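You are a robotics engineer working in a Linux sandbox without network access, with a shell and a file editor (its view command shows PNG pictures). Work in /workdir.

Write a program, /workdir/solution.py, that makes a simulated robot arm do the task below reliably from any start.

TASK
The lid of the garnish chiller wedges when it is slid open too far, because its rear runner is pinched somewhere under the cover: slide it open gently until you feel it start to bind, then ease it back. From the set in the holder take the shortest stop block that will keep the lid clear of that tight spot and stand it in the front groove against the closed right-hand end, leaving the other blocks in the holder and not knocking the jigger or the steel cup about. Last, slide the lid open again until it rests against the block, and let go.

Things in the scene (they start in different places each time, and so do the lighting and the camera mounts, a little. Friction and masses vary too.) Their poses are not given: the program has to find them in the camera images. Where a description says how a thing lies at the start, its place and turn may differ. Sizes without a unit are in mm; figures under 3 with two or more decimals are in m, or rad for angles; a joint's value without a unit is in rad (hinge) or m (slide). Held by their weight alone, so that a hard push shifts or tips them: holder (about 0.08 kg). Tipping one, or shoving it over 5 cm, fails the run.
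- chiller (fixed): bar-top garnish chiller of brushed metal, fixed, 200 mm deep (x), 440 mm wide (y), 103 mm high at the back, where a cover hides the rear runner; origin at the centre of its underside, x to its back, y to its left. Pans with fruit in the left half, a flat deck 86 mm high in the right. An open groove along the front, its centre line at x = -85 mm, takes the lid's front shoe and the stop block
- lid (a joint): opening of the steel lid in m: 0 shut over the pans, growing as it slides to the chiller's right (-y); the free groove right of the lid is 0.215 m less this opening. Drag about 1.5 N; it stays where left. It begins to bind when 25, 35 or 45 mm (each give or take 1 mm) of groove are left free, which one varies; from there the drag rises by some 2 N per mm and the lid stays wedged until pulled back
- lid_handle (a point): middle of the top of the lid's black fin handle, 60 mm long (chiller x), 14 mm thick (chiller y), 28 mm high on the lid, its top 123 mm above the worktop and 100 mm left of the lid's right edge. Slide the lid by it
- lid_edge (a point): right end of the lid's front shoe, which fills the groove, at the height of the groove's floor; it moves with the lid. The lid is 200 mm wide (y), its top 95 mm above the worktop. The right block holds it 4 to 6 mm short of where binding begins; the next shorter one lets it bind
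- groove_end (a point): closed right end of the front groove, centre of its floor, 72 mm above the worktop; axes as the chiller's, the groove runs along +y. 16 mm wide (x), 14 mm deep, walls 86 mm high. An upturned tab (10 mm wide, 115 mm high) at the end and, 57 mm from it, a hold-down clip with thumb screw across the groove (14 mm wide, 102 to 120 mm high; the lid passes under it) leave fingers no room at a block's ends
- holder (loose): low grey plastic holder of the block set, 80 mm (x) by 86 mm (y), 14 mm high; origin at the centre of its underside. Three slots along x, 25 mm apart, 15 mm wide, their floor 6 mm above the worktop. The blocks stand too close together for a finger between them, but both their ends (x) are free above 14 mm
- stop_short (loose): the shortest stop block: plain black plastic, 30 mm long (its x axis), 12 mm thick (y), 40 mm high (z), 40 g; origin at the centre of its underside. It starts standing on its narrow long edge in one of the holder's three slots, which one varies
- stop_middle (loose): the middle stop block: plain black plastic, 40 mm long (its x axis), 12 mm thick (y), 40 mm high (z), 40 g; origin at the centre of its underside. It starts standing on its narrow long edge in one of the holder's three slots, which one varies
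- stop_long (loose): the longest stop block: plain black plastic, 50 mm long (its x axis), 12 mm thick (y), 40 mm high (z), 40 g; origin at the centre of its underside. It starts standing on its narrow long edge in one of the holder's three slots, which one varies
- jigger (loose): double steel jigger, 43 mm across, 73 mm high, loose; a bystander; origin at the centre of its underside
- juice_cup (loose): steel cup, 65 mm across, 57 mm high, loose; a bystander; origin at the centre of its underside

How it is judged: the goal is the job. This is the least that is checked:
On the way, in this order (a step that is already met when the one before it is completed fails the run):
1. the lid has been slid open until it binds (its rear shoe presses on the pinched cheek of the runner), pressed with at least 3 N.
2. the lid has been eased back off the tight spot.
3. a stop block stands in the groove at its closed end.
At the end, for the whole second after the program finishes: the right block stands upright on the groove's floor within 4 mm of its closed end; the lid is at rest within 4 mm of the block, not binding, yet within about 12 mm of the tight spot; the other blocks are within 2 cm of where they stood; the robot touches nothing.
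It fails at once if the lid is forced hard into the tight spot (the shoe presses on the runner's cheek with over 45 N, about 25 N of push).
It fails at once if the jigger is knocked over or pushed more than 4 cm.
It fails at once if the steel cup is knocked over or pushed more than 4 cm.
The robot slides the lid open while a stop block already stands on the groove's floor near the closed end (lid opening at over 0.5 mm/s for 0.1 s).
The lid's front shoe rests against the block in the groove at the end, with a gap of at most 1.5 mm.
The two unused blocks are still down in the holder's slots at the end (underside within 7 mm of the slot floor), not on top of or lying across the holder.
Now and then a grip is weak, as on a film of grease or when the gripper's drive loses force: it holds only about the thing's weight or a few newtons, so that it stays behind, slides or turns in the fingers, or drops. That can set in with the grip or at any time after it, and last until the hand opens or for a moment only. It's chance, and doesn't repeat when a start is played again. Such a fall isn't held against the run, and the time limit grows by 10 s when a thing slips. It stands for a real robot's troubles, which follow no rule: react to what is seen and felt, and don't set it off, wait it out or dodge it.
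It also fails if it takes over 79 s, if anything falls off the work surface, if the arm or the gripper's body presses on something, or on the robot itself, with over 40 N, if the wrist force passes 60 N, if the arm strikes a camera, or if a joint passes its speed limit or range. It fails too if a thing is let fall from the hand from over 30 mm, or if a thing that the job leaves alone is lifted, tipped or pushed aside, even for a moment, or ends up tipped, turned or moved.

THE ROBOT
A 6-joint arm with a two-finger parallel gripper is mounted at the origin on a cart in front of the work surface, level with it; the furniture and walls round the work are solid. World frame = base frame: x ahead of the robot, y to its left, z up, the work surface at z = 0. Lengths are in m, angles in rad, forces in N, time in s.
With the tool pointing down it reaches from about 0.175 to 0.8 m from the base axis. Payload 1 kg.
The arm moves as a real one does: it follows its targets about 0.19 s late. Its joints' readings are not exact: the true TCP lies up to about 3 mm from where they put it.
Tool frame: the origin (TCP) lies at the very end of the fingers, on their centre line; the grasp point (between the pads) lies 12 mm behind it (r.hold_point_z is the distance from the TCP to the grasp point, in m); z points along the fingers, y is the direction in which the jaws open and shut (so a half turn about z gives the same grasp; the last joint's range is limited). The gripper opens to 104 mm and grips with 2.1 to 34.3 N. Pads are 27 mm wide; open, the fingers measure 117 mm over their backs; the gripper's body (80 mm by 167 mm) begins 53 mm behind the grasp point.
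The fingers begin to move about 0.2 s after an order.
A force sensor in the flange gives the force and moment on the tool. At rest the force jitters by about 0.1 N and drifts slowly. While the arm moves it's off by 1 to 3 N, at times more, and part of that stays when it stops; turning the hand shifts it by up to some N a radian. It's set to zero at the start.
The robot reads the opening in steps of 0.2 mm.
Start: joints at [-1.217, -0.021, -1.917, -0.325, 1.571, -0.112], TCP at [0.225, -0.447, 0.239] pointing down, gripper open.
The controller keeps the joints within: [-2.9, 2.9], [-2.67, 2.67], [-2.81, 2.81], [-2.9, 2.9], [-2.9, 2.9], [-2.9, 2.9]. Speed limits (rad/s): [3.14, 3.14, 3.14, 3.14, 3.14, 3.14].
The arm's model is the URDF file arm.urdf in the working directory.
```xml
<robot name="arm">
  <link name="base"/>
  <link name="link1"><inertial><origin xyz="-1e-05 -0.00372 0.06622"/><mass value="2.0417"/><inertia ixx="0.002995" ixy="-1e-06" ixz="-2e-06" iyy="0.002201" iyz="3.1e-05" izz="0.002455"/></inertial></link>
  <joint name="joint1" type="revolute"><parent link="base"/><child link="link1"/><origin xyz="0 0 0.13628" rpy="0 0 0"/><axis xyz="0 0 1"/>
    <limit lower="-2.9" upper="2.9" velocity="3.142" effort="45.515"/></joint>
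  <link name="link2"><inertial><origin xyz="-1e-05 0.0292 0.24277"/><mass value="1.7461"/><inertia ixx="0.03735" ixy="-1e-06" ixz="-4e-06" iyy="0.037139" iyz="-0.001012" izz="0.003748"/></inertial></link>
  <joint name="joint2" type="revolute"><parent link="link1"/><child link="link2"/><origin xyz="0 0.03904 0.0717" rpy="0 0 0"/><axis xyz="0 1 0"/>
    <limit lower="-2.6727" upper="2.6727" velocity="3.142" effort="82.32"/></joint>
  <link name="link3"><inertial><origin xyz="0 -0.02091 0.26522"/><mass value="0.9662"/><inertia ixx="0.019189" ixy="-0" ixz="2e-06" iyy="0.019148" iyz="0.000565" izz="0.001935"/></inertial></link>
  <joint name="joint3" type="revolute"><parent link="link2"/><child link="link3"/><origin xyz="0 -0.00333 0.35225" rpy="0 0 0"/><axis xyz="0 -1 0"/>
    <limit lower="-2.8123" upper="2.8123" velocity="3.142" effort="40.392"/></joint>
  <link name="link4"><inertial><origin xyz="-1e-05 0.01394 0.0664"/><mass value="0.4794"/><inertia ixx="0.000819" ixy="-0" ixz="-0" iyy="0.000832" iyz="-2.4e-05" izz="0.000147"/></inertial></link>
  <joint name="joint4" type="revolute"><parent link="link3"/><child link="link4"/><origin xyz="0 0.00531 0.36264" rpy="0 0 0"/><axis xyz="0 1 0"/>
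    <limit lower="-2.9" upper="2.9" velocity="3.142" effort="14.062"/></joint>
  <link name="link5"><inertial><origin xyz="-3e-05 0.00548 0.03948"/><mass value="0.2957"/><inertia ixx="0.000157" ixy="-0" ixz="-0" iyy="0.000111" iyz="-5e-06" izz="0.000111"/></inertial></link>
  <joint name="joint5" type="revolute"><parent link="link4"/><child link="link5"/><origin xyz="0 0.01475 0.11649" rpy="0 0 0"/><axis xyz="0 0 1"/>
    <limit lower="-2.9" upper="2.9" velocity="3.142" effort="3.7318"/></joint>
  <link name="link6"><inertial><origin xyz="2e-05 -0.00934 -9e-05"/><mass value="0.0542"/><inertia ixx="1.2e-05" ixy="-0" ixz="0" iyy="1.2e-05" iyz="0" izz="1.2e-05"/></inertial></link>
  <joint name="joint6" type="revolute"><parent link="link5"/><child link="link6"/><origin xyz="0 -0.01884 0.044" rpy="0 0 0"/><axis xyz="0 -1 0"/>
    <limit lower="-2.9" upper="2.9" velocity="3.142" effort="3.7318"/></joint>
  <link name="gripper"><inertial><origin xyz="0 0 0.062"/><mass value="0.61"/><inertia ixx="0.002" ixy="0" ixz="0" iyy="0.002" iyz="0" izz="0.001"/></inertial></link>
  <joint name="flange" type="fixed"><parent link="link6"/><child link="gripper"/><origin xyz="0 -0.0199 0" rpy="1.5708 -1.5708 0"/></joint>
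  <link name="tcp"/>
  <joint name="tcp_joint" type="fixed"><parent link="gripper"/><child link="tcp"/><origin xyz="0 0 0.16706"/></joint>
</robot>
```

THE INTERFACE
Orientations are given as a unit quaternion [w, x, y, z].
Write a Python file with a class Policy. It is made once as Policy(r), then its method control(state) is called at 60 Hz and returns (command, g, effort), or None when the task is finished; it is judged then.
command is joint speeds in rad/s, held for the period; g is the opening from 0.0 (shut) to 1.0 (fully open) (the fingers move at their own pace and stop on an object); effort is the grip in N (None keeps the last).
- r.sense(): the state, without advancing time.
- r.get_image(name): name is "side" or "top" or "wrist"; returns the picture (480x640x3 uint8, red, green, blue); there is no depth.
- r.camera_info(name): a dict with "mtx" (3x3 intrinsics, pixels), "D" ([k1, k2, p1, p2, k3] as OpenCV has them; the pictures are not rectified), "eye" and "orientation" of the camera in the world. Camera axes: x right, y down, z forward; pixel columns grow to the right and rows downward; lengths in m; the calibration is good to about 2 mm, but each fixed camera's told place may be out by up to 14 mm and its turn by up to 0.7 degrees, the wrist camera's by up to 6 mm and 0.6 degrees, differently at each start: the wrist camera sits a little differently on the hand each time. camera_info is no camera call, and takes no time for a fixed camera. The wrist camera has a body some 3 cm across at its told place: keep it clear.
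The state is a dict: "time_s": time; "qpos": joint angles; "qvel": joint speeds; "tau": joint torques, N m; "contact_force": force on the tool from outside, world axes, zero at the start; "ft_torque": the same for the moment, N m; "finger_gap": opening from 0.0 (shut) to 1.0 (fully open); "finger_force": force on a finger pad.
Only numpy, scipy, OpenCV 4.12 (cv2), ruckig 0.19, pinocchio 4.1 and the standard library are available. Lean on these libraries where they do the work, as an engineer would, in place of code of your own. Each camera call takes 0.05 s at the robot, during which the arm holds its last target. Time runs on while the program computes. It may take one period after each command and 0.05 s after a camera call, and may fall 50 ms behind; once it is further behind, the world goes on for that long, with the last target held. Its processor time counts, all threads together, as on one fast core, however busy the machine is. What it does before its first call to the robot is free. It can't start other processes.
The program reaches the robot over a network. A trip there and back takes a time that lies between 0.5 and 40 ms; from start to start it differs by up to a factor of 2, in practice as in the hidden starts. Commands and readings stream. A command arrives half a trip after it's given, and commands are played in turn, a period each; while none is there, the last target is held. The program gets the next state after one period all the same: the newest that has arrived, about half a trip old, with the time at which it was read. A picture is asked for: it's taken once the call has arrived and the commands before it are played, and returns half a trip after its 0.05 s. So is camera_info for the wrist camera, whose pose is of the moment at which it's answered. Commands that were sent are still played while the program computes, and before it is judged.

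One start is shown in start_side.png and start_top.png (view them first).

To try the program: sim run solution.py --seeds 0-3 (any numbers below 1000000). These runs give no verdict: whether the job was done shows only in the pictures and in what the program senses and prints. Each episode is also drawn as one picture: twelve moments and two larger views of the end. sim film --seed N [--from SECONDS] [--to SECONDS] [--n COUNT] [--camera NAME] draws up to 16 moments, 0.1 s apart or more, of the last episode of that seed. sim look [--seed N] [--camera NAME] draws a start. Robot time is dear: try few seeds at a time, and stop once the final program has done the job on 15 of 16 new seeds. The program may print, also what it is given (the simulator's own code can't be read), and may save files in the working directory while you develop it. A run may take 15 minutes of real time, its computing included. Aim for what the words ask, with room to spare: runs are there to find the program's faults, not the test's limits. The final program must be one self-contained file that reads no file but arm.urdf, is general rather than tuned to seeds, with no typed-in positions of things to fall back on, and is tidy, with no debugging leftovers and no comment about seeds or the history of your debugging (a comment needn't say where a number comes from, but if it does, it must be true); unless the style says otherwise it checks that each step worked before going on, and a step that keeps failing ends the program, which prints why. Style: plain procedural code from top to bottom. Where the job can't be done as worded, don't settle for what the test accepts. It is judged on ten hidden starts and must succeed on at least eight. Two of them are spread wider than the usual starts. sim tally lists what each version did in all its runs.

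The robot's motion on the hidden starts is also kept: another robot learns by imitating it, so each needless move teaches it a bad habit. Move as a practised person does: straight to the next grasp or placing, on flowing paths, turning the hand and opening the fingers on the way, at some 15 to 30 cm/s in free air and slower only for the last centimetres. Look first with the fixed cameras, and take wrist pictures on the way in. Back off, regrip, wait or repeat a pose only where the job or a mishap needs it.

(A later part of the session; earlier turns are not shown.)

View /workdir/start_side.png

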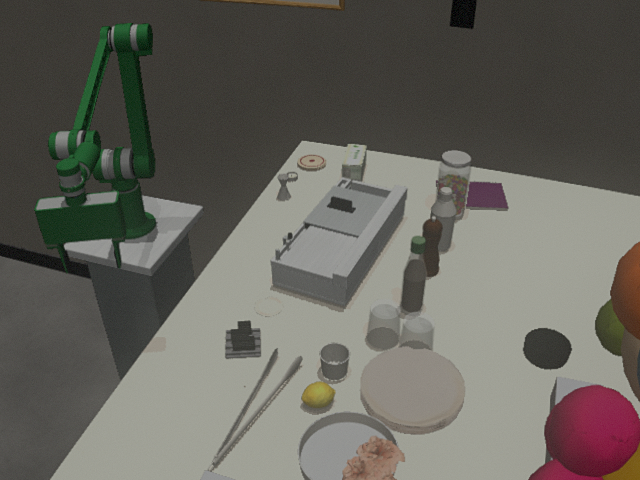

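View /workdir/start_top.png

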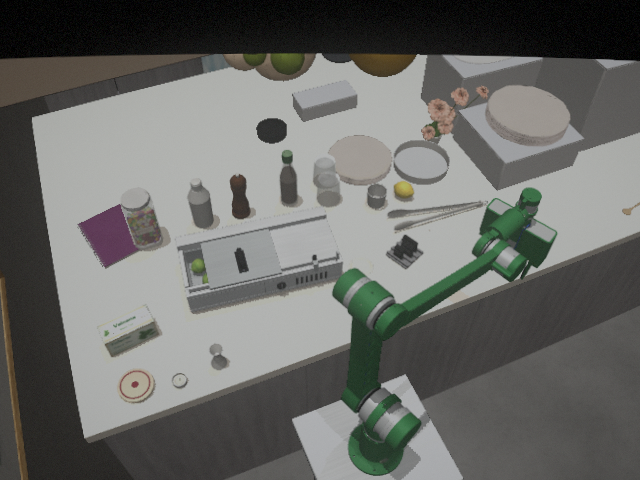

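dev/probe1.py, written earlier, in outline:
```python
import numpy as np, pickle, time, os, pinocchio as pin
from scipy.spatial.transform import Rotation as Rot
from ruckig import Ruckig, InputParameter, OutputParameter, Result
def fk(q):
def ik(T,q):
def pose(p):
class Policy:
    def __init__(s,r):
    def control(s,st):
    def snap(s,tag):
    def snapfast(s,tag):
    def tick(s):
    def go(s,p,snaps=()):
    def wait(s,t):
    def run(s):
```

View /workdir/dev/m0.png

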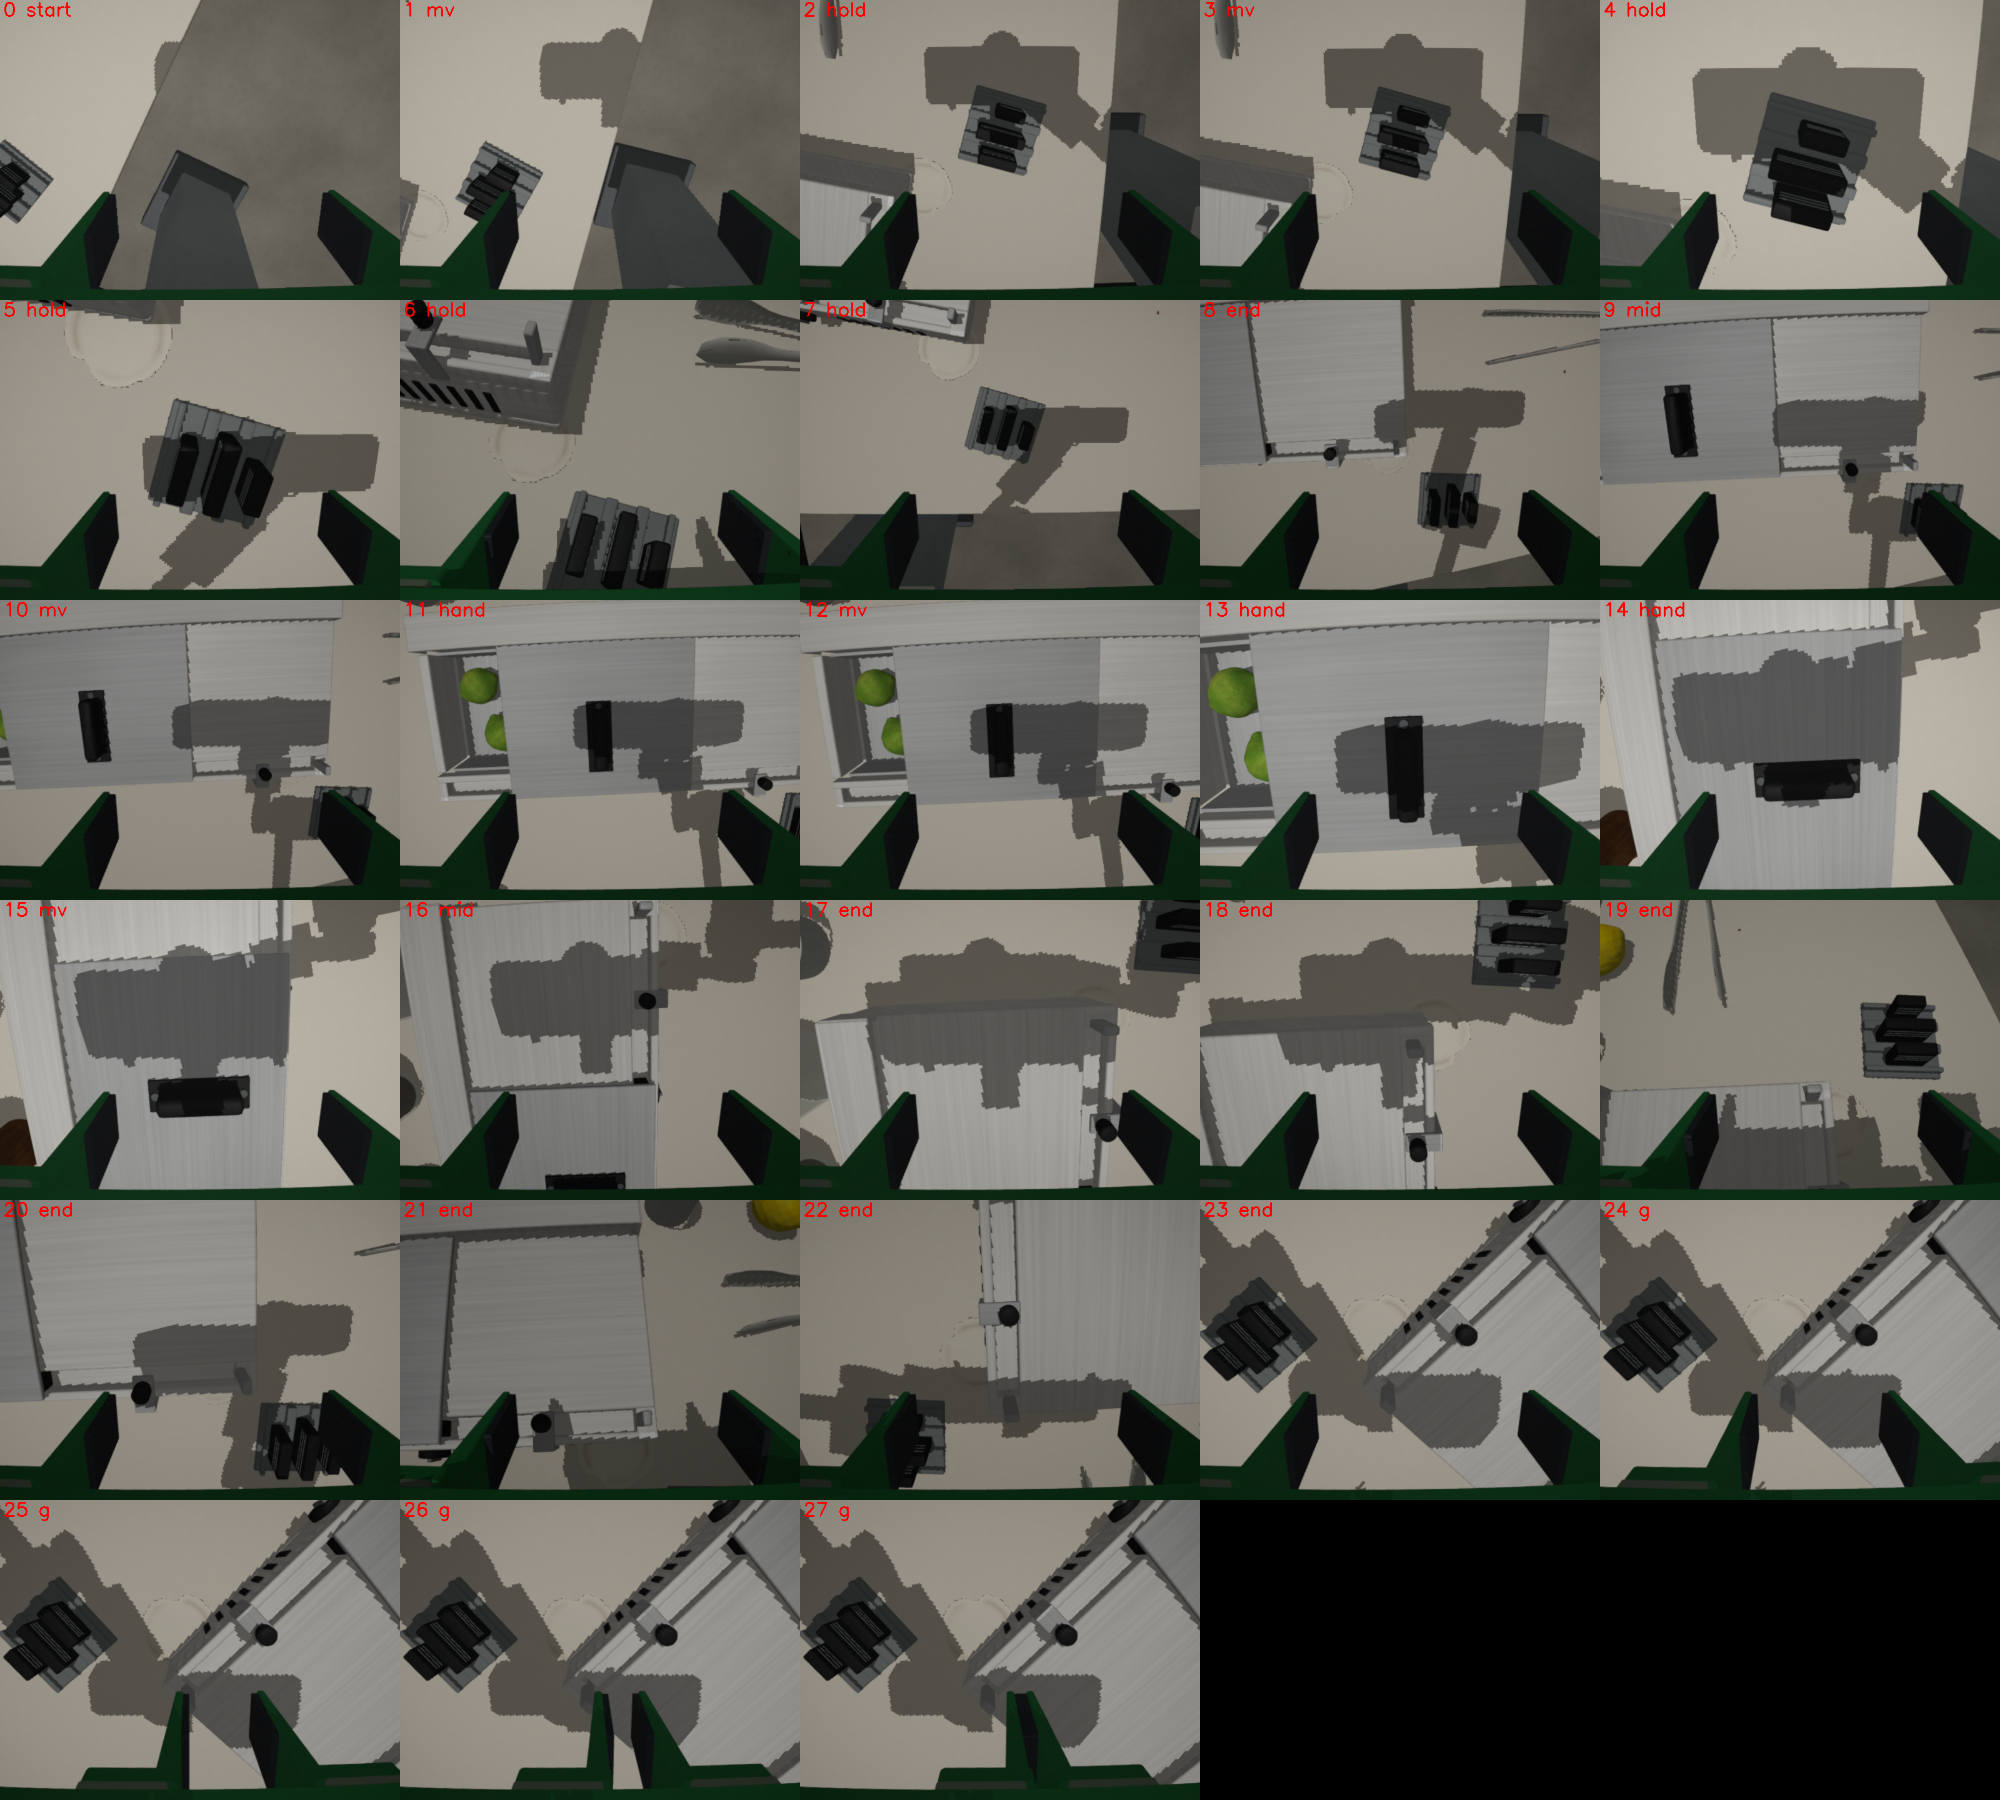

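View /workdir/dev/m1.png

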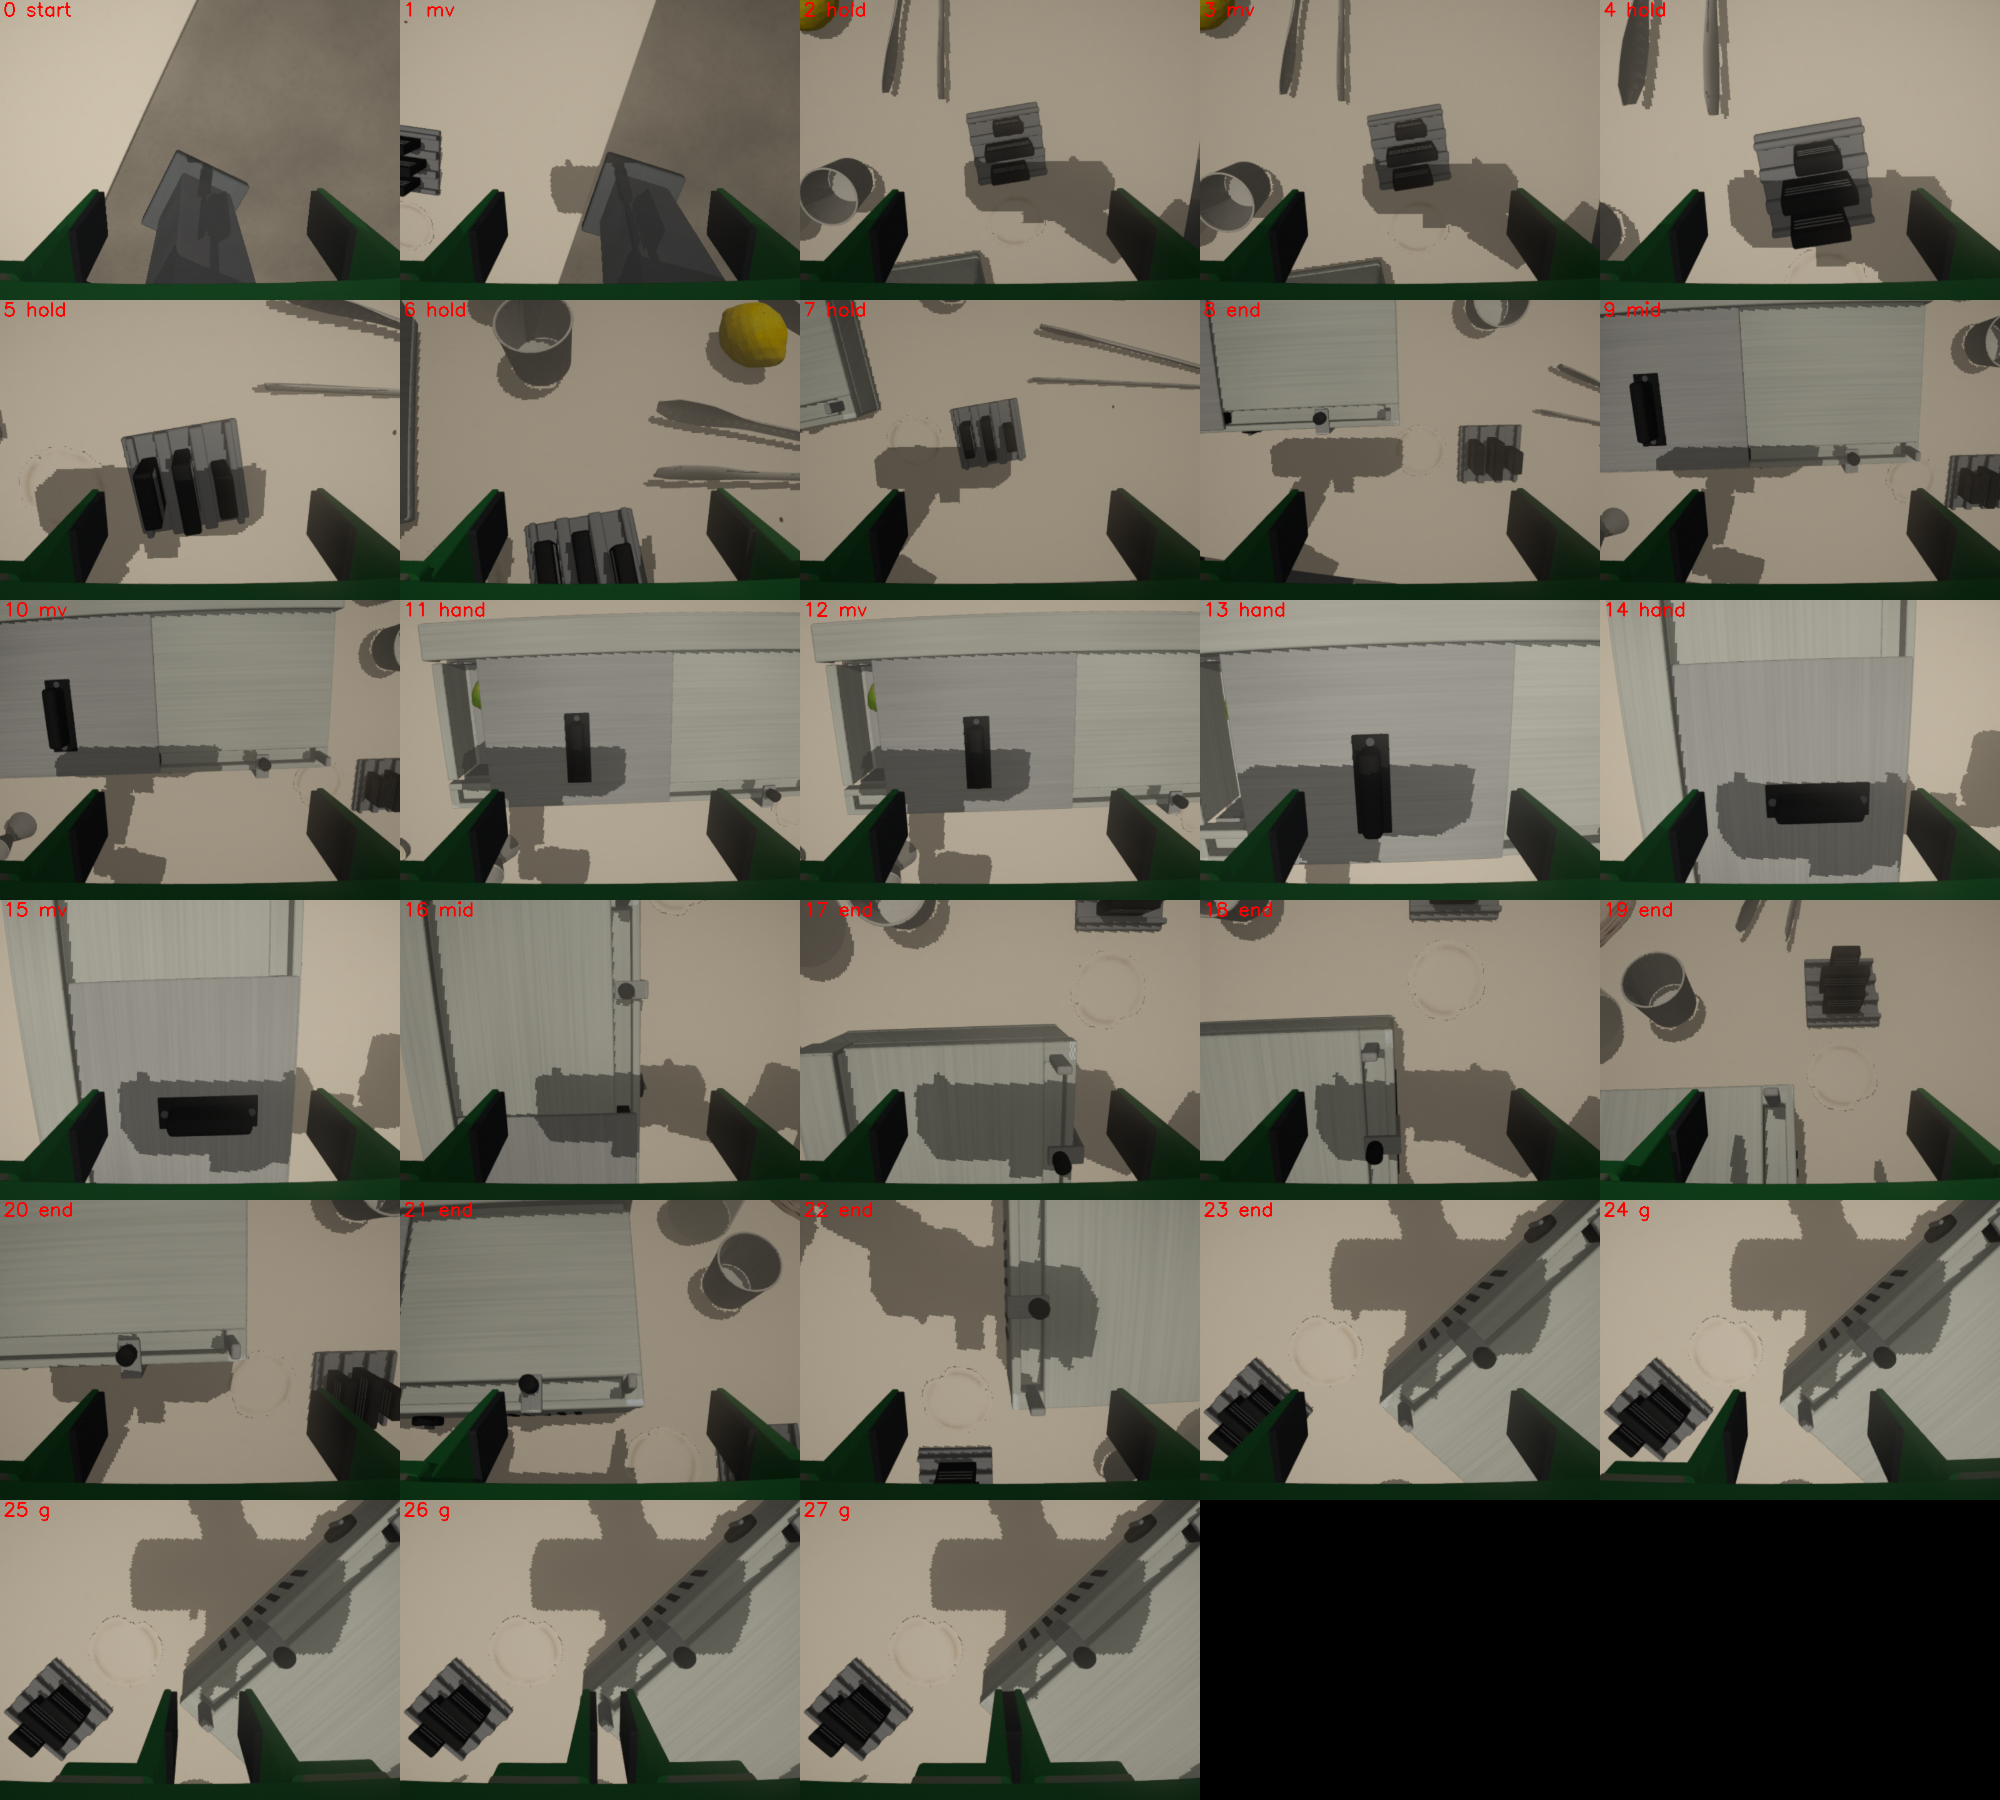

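```bash
cd /workdir; cat > dev/zoom.py <<'E'
import cv2,numpy as np
def z(s,i,x,y,w=240,h=240,k=3,g=.6):
    a=cv2.imread(f'dev/d/w{s}_{i}.png')[y:y+h,x:x+w]
    a=(255*(a/255.)**g*1.15).clip(0,255).astype(np.uint8)
    return cv2.resize(a,None,fx=k,fy=k,interpolation=cv2.INTER_CUBIC)
if __name__=='__main__':
  cv2.imwrite('dev/z.png',np.vstack([np.hstack([z(0,6,0,0),z(1,21,170,200),z(1,22,250,130)]),np.hstack([z(0,4,210,140),z(1,14,230,220),z(1,18,170,180)])]))
  cv2.imwrite('dev/z2.png',np.vstack([np.hstack([z(0,0,40,280,200,200,4),z(0,0,440,280,200,200,4)]),np.hstack([z(1,0,40,280,200,200,4),z(1,0,440,280,200,200,4)])]))
E
python3 dev/zoom.py
cat > dev/t2.py <<'E'
import pickle,numpy as np,sys
sys.path.insert(0,'dev')
from probe1 import *
np.set_printoptions(precision=4,suppress=True,linewidth=200)
for s in (0,1):
    D=pickle.load(open(f'dev/d/p1_{s}.pkl','rb'))
    L=D['log']
    for i in list(range(0,330,10))+list(range(330,len(L),90)) if s==0 else []:
        st,q,g=L[i];print(i,round(st['time_s'],3),(fk(q).translation*1e3).round(1),((fk(st['qpos']).translation-fk(q).translation)*1e3).round(1),((st['qpos']-q)*1e3).round(1),st['contact_force'].round(2),round(st['finger_gap'],3))
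    for p in D['pics'][:14]: print([round(x['time_s'],4) for x in p['st']],p['tag'])
    print([(round(l[0]['time_s'],2),l[2],round(l[0]['finger_gap'],3)) for l in L[-242:-180:3]])
E
python3 dev/t2.py
```

View /workdir/dev/z.png

View /workdir/dev/z2.png

```text
0 0.0 [ 224.1 -444.5  235.1] [-0. -0.  0.] [-0.  0.  0.  0.  0. -0.] [0. 0. 0.] 1.0
10 0.283 [ 229.2 -439.4  231.7] [-5.  -5.3  3.6] [-13.3   3.7  14.2  10.9  -0.1 -41. ] [ 0.19 -0.69  0.07] 1.0
20 0.45 [ 254.  -414.6  226.2] [-25.7 -26.8   7.8] [ -67.7   21.8   42.3   17.    -5.1 -144.4] [ 0.02 -0.69  0.97] 1.0
30 0.617 [ 294.2 -375.1  220.7] [-44.1 -45.4   8.4] [-123.2   26.7   48.6   19.    -5.3 -215.4] [-0.75 -0.47 -0.36] 1.0
40 0.783 [ 335.9 -334.4  215.1] [-49.2 -51.7   8.6] [-145.3    9.4   32.8   20.5   -4.4 -241.6] [-0.56 -0.73  0.41] 1.0
50 1.017 [ 376.6 -294.3  209.6] [-36.3 -39.2   7.4] [-110.8  -14.8    6.2   16.9   -3.7 -192. ] [ 2.02 -1.32 -0.41] 1.0
60 1.183 [ 404.  -267.   204.1] [-33.4 -36.9   9.4] [-103.9  -29.    -2.5   20.    -0.6 -196.1] [ 3.38 -2.14  0.26] 1.0
70 1.35 [ 411. -260.  200.] [-13.3 -14.4   6.6] [-41.8 -19.2  -0.4  15.5   2.4 -98.9] [ 3.79 -0.25 -1.42] 1.0
80 1.517 [ 411. -260.  200.] [-2.3 -2.7  2.7] [ -7.7  -6.5  -0.1   2.6   0.7 -22.5] [ 4.16 -1.3  -0.13] 1.0
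90 1.683 [ 411. -260.  200.] [ 0.6 -1.2  2.7] [-0.8 -2.8  1.7 -2.8 -0.9 -3.6] [ 3.75 -1.6  -0.23] 1.0
100 1.85 [ 411. -260.  200.] [ 1.  -2.   3.1] [-0.3 -1.9  3.  -4.3 -3.8 -0.2] [ 4.44 -1.42 -0.42] 1.0
110 2.017 [ 411. -260.  200.] [ 1.3 -2.   3.2] [-0.4 -1.6  3.5 -4.8 -3.   0.3] [ 4.06 -1.71 -0.09] 1.0
120 2.25 [ 411.  -260.   199.2] [ 1.5 -1.9  4.2] [-0.1 -2.6  5.1 -2.5 -2.1  0.3] [ 3.85 -1.54 -0.5 ] 1.0
130 2.417 [ 411.  -260.   185.2] [ 2.4 -2.4 17.9] [ -0.  -20.4  28.2  35.2  -1.8   0.3] [ 4.   -1.8  -0.37] 1.0
140 2.583 [ 411.  -260.   150.7] [ 2.9 -2.6 40.1] [  0.3 -59.7  59.2 104.7  -1.7   0.3] [ 4.18 -1.76  1.01] 1.0
150 2.808 [ 411.  -260.   110.5] [ 3.2 -2.8 46.3] [  0.3 -85.2  57.2 129.   -1.7   0.3] [ 4.53 -1.93  0.6 ] 1.0
160 2.975 [ 411.  -260.    85.3] [ 3.2 -2.8 37.1] [  0.3 -76.9  39.2 104.8  -1.7   0.3] [ 4.49 -2.22  0.35] 1.0
170 3.142 [ 411. -260.   80.] [ 2.5 -2.6 16. ] [ -0.2 -31.8  16.7  39.   -1.7   0.3] [ 4.31 -2.01  0.11] 1.0
180 3.308 [ 411. -260.   80.] [ 1.9 -3.4  6.1] [-2.3 -8.   7.3  4.9 -1.7  0.3] [ 4.57 -2.16 -0.02] 1.0
190 3.475 [ 411. -260.   80.] [ 1.9 -3.3  4. ] [-2.1 -2.9  5.  -3.3 -1.7  0.3] [ 4.03 -1.97  0.41] 1.0
200 3.642 [ 411. -260.   80.] [ 2.2 -2.5  3.4] [-0.6 -1.9  4.3 -4.9 -1.6  0.3] [ 3.93 -2.1   0.03] 1.0
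210 3.808 [ 411. -260.   80.] [ 2.2 -2.2  3.2] [-0.  -1.6  4.  -5.1 -1.6  0.2] [ 3.79 -2.07 -0.24] 1.0
220 4.05 [ 411. -260.   80.] [ 2.2 -2.1  3.1] [ 0.1 -1.5  3.8 -5.2 -1.6  8. ] [ 3.96 -2.08 -0.  ] 1.0
230 4.217 [ 411. -260.   80.] [ 2.2 -2.1  3.1] [ 0.1 -1.4  3.8 -5.1 -1.6 92.4] [ 4.42 -2.05  0.74] 1.0
240 4.383 [ 411. -260.   80.] [ 2.2 -2.1  3.1] [  0.1  -1.4   3.8  -5.1  -1.6 237. ] [ 2.37 -1.08  0.08] 1.0
250 4.55 [ 411. -260.   80.] [ 2.2 -2.1  3.1] [  0.1  -1.4   3.8  -5.1  -1.5 333.2] [ 2.37  0.5  -0.3 ] 1.0
260 4.717 [ 411. -260.   80.] [ 2.2 -2.1  3.1] [  0.2  -1.4   3.8  -5.1  -1.5 359.6] [-1.48 -0.5   0.48] 1.0
270 4.883 [ 411. -260.   80.] [ 2.2 -2.1  3.1] [  0.1  -1.4   3.8  -5.1  -1.5 362.9] [-3.72 -0.96  0.85] 1.0
280 5.05 [ 411. -260.   80.] [ 2.4 -1.8  3.1] [  0.1  -1.4   3.8  -5.1   0.2 297.3] [-7.1  -1.8   0.02] 1.0
290 5.217 [ 411. -260.   80.] [ 2.6 -1.5  3.1] [  0.3  -1.4   3.8  -5.1   1.6 159.3] [-8.08 -3.65  0.5 ] 1.0
300 5.383 [ 411. -260.   80.] [ 2.7 -1.5  3.1] [ 0.4 -1.4  3.8 -5.1  1.7 42.6] [-9.62 -3.24  0.32] 1.0
310 5.55 [ 411. -260.   80.] [ 2.6 -1.6  3.1] [ 0.3 -1.4  3.8 -5.1  0.9  6.9] [-9.82 -4.04  0.75] 1.0
320 5.717 [ 411. -260.   80.] [ 2.4 -1.8  3.1] [ 0.4 -1.4  3.8 -5.1 -0.4  0.4] [-9.9  -3.8  -0.17] 1.0
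330 5.883 [ 411. -260.   80.] [ 2.3 -1.9  3.1] [ 0.4 -1.4  3.8 -5.1 -1.  -0.4] [-9.87 -4.04  0.2 ] 1.0
420 7.45 [ 431. -260.   90.] [ 1.1 -2.4  2.8] [ 0.5 -3.2  4.2 -1.  -5.7 -0.3] [-7.95 -3.94 -4.6 ] 1.0
510 9.025 [ 411. -260.  250.] [  6.1  -0.9 -10.2] [ -7.6   3.7 -49.1 -99.9  33.4  -6.2] [-9.7  -4.18  0.47] 1.0
600 10.592 [ 531.  -225.4  267.6] [-31.9 -14.    0.7] [ -49.3  -71.4  -85.3  -27.1   -1.6 -105.6] [-8.64 -2.45  0.52] 1.0
690 12.158 [ 567.9 -127.3  270. ] [-10.3 -46.2   3.6] [-79.7  -1.2   4.   -5.1  -3.3 -81.9] [-8.15 -2.29 -1.09] 1.0
780 13.792 [604.5 -41.  270. ] [ -7.4 -33.8   3.6] [-57.6 -18.5 -17.4  -9.2   0.1 -59.1] [-9.37 -4.05  0.78] 1.0
870 15.358 [625.    9.  236.5] [ 3.  -0.5 32.2] [  0.  -19.8  58.6  63.9  -1.6   0.2] [-7.98 -2.76  0.26] 1.0
960 16.983 [625.   9. 160.] [ 2.5 -0.5  3.6] [  0.1  -1.4   3.8  -5.1  -1.6 -69.7] [-7.85 -1.88  0.79] 1.0
1050 18.483 [625.   9. 160.] [ 2.5 -0.8  3.6] [ 0.  -1.4  3.8 -5.1 -3.1 -2.3] [ 5.84 -3.88  0.21] 1.0
1140 20.117 [ 580.  -106.5  200. ] [ 3.  -0.1  2.8] [ 1.9  1.1  4.7 -6.9 -1.9  2.9] [ 6.03 -3.16  0.1 ] 1.0
1230 21.683 [ 595. -192.  150.] [ 1.2 -0.6  4.8] [ 0.6 -6.   1.3 -2.6 -2.1  3.5] [ 5.97 -2.83 -0.15] 1.0
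1320 23.258 [ 535. -192.  150.] [ 3.3 -1.7  3.4] [ 0.2  1.4  7.4 -4.3 -1.4  0.2] [ 6.1  -3.41  0.17] 1.0
1410 24.825 [ 535. -192.  150.] [3.1 2.  4.2] [ -9.1 -11.7   5.   -2.6  45.2 -12.3] [ 5.39 -5.19 -4.74] 1.0
1500 26.4 [ 535. -192.  150.] [ 1.5 -1.2  0.9] [  56.    19.5   -3.9  -43.  -160.   401.9] [ 1.78 -1.84 -2.25] 1.0
1590 27.967 [ 535. -192.  150.] [ 3.2 -1.6  4. ] [  4.   11.1  46.5  69.7 -11.5   3.4] [-8.48 -2.72 -0.14] 1.0
1680 29.533 [ 535. -192.  150.] [ 1.7 -1.3  3.8] [  0.5   0.9   1.6 -15.2  -3.2   5.6] [-6.69 -2.25 -3.92] 1.0
1770 31.033 [ 535. -192.  150.] [1.9 0.  2.6] [-0.7 -2.   1.4 -4.7  5.9  9.3] [-10.1  -16.4   -0.27] 1.0
1860 32.608 [ 535. -192.  150.] [ 2.2 -1.3  3.4] [ 0.1 -1.4  3.8 -5.  -1.5 69.8] [ -3.31 -20.26   0.46] 1.0
1950 34.175 [ 535. -192.  150.] [ 2.3 -1.3  3.4] [ 0.1 -1.4  3.8 -5.1 -1.6  0. ] [ -2.76 -19.6    0.8 ] 0.601
2040 35.817 [ 535. -192.  150.] [ 2.3 -1.4  3.5] [ 0.1 -1.4  3.9 -5.1 -1.6  0. ] [ -2.89 -19.7    0.34] 0.172
2130 37.383 [ 535. -192.  150.] [ 2.3 -1.4  3.5] [ 0.1 -1.4  3.9 -5.1 -1.6  0. ] [ -2.57 -19.84   0.4 ] 0.004
[0.0583, 0.0583, 0.1167, 0.1167] start
[0.8667, 0.8667, 0.9333, 0.9333] mv
[2.1, 2.1083, 2.1667, 2.1667] hold
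[2.5833, 2.5833, 2.6417, 2.6417] mv
[3.875, 3.8833, 3.9417, 3.95] hold
[6.05, 6.0583, 6.1167, 6.1167] hold
[7.85, 7.8667, 7.9167, 7.925] hold
[9.7417, 9.75, 9.8083, 9.8083] hold
[11.475, 11.4833, 11.5417, 11.5417] end
[13.175, 13.1917, 13.2417, 13.25] mid
[13.6667, 13.6667, 13.725, 13.725] mv
[14.9417, 14.95, 15.0, 15.0083] hand
[15.425, 15.425, 15.4833, 15.4833] mv
[16.6833, 16.6917, 16.75, 16.75] hand
[(33.27, 1.0, 1.0), (33.39, 0.6, 1.0), (33.44, 0.6, 1.0), (33.49, 0.6, 1.0), (33.54, 0.6, 1.0), (33.59, 0.6, 0.996), (33.64, 0.6, 0.923), (33.69, 0.6, 0.808), (33.74, 0.6, 0.687), (33.79, 0.6, 0.63), (33.84, 0.6, 0.61), (33.89, 0.6, 0.604), (33.94, 0.6, 0.601), (33.99, 0.6, 0.601), (34.04, 0.6, 0.601), (34.09, 0.6, 0.601), (34.14, 0.6, 0.601), (34.19, 0.6, 0.601), (34.24, 0.6, 0.601), (34.29, 0.6, 0.601), (34.34, 0.6, 0.601)]
[0.0583, 0.0667, 0.1167, 0.125] start
[0.875, 0.875, 0.9333, 0.9333] mv
[2.5667, 2.5833, 2.6417, 2.6417] hold
[3.0583, 3.0583, 3.1167, 3.1167] mv
[4.35, 4.3583, 4.4167, 4.4167] hold
[6.5167, 6.525, 6.5833, 6.5917] hold
[8.325, 8.3417, 8.3917, 8.4] hold
[10.2167, 10.225, 10.2833, 10.2917] hold
[12.0417, 12.05, 12.1083, 12.1167] end
[13.8333, 13.85, 13.9083, 13.9083] mid
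[14.325, 14.325, 14.3833, 14.3833] mv
[15.6833, 15.6917, 15.75, 15.7583] hand
[16.175, 16.175, 16.2333, 16.2333] mv
[17.4333, 17.4417, 17.5, 17.5083] hand
[(34.23, 1.0, 1.0), (34.35, 0.6, 1.0), (34.4, 0.6, 1.0), (34.45, 0.6, 1.0), (34.5, 0.6, 1.0), (34.55, 0.6, 0.996), (34.6, 0.6, 0.923), (34.65, 0.6, 0.808), (34.7, 0.6, 0.687), (34.75, 0.6, 0.63), (34.8, 0.6, 0.61), (34.85, 0.6, 0.604), (34.9, 0.6, 0.601), (34.95, 0.6, 0.601), (35.0, 0.6, 0.601), (35.05, 0.6, 0.601), (35.1, 0.6, 0.601), (35.15, 0.6, 0.601), (35.2, 0.6, 0.601), (35.25, 0.6, 0.601), (35.3, 0.6, 0.601)]
```

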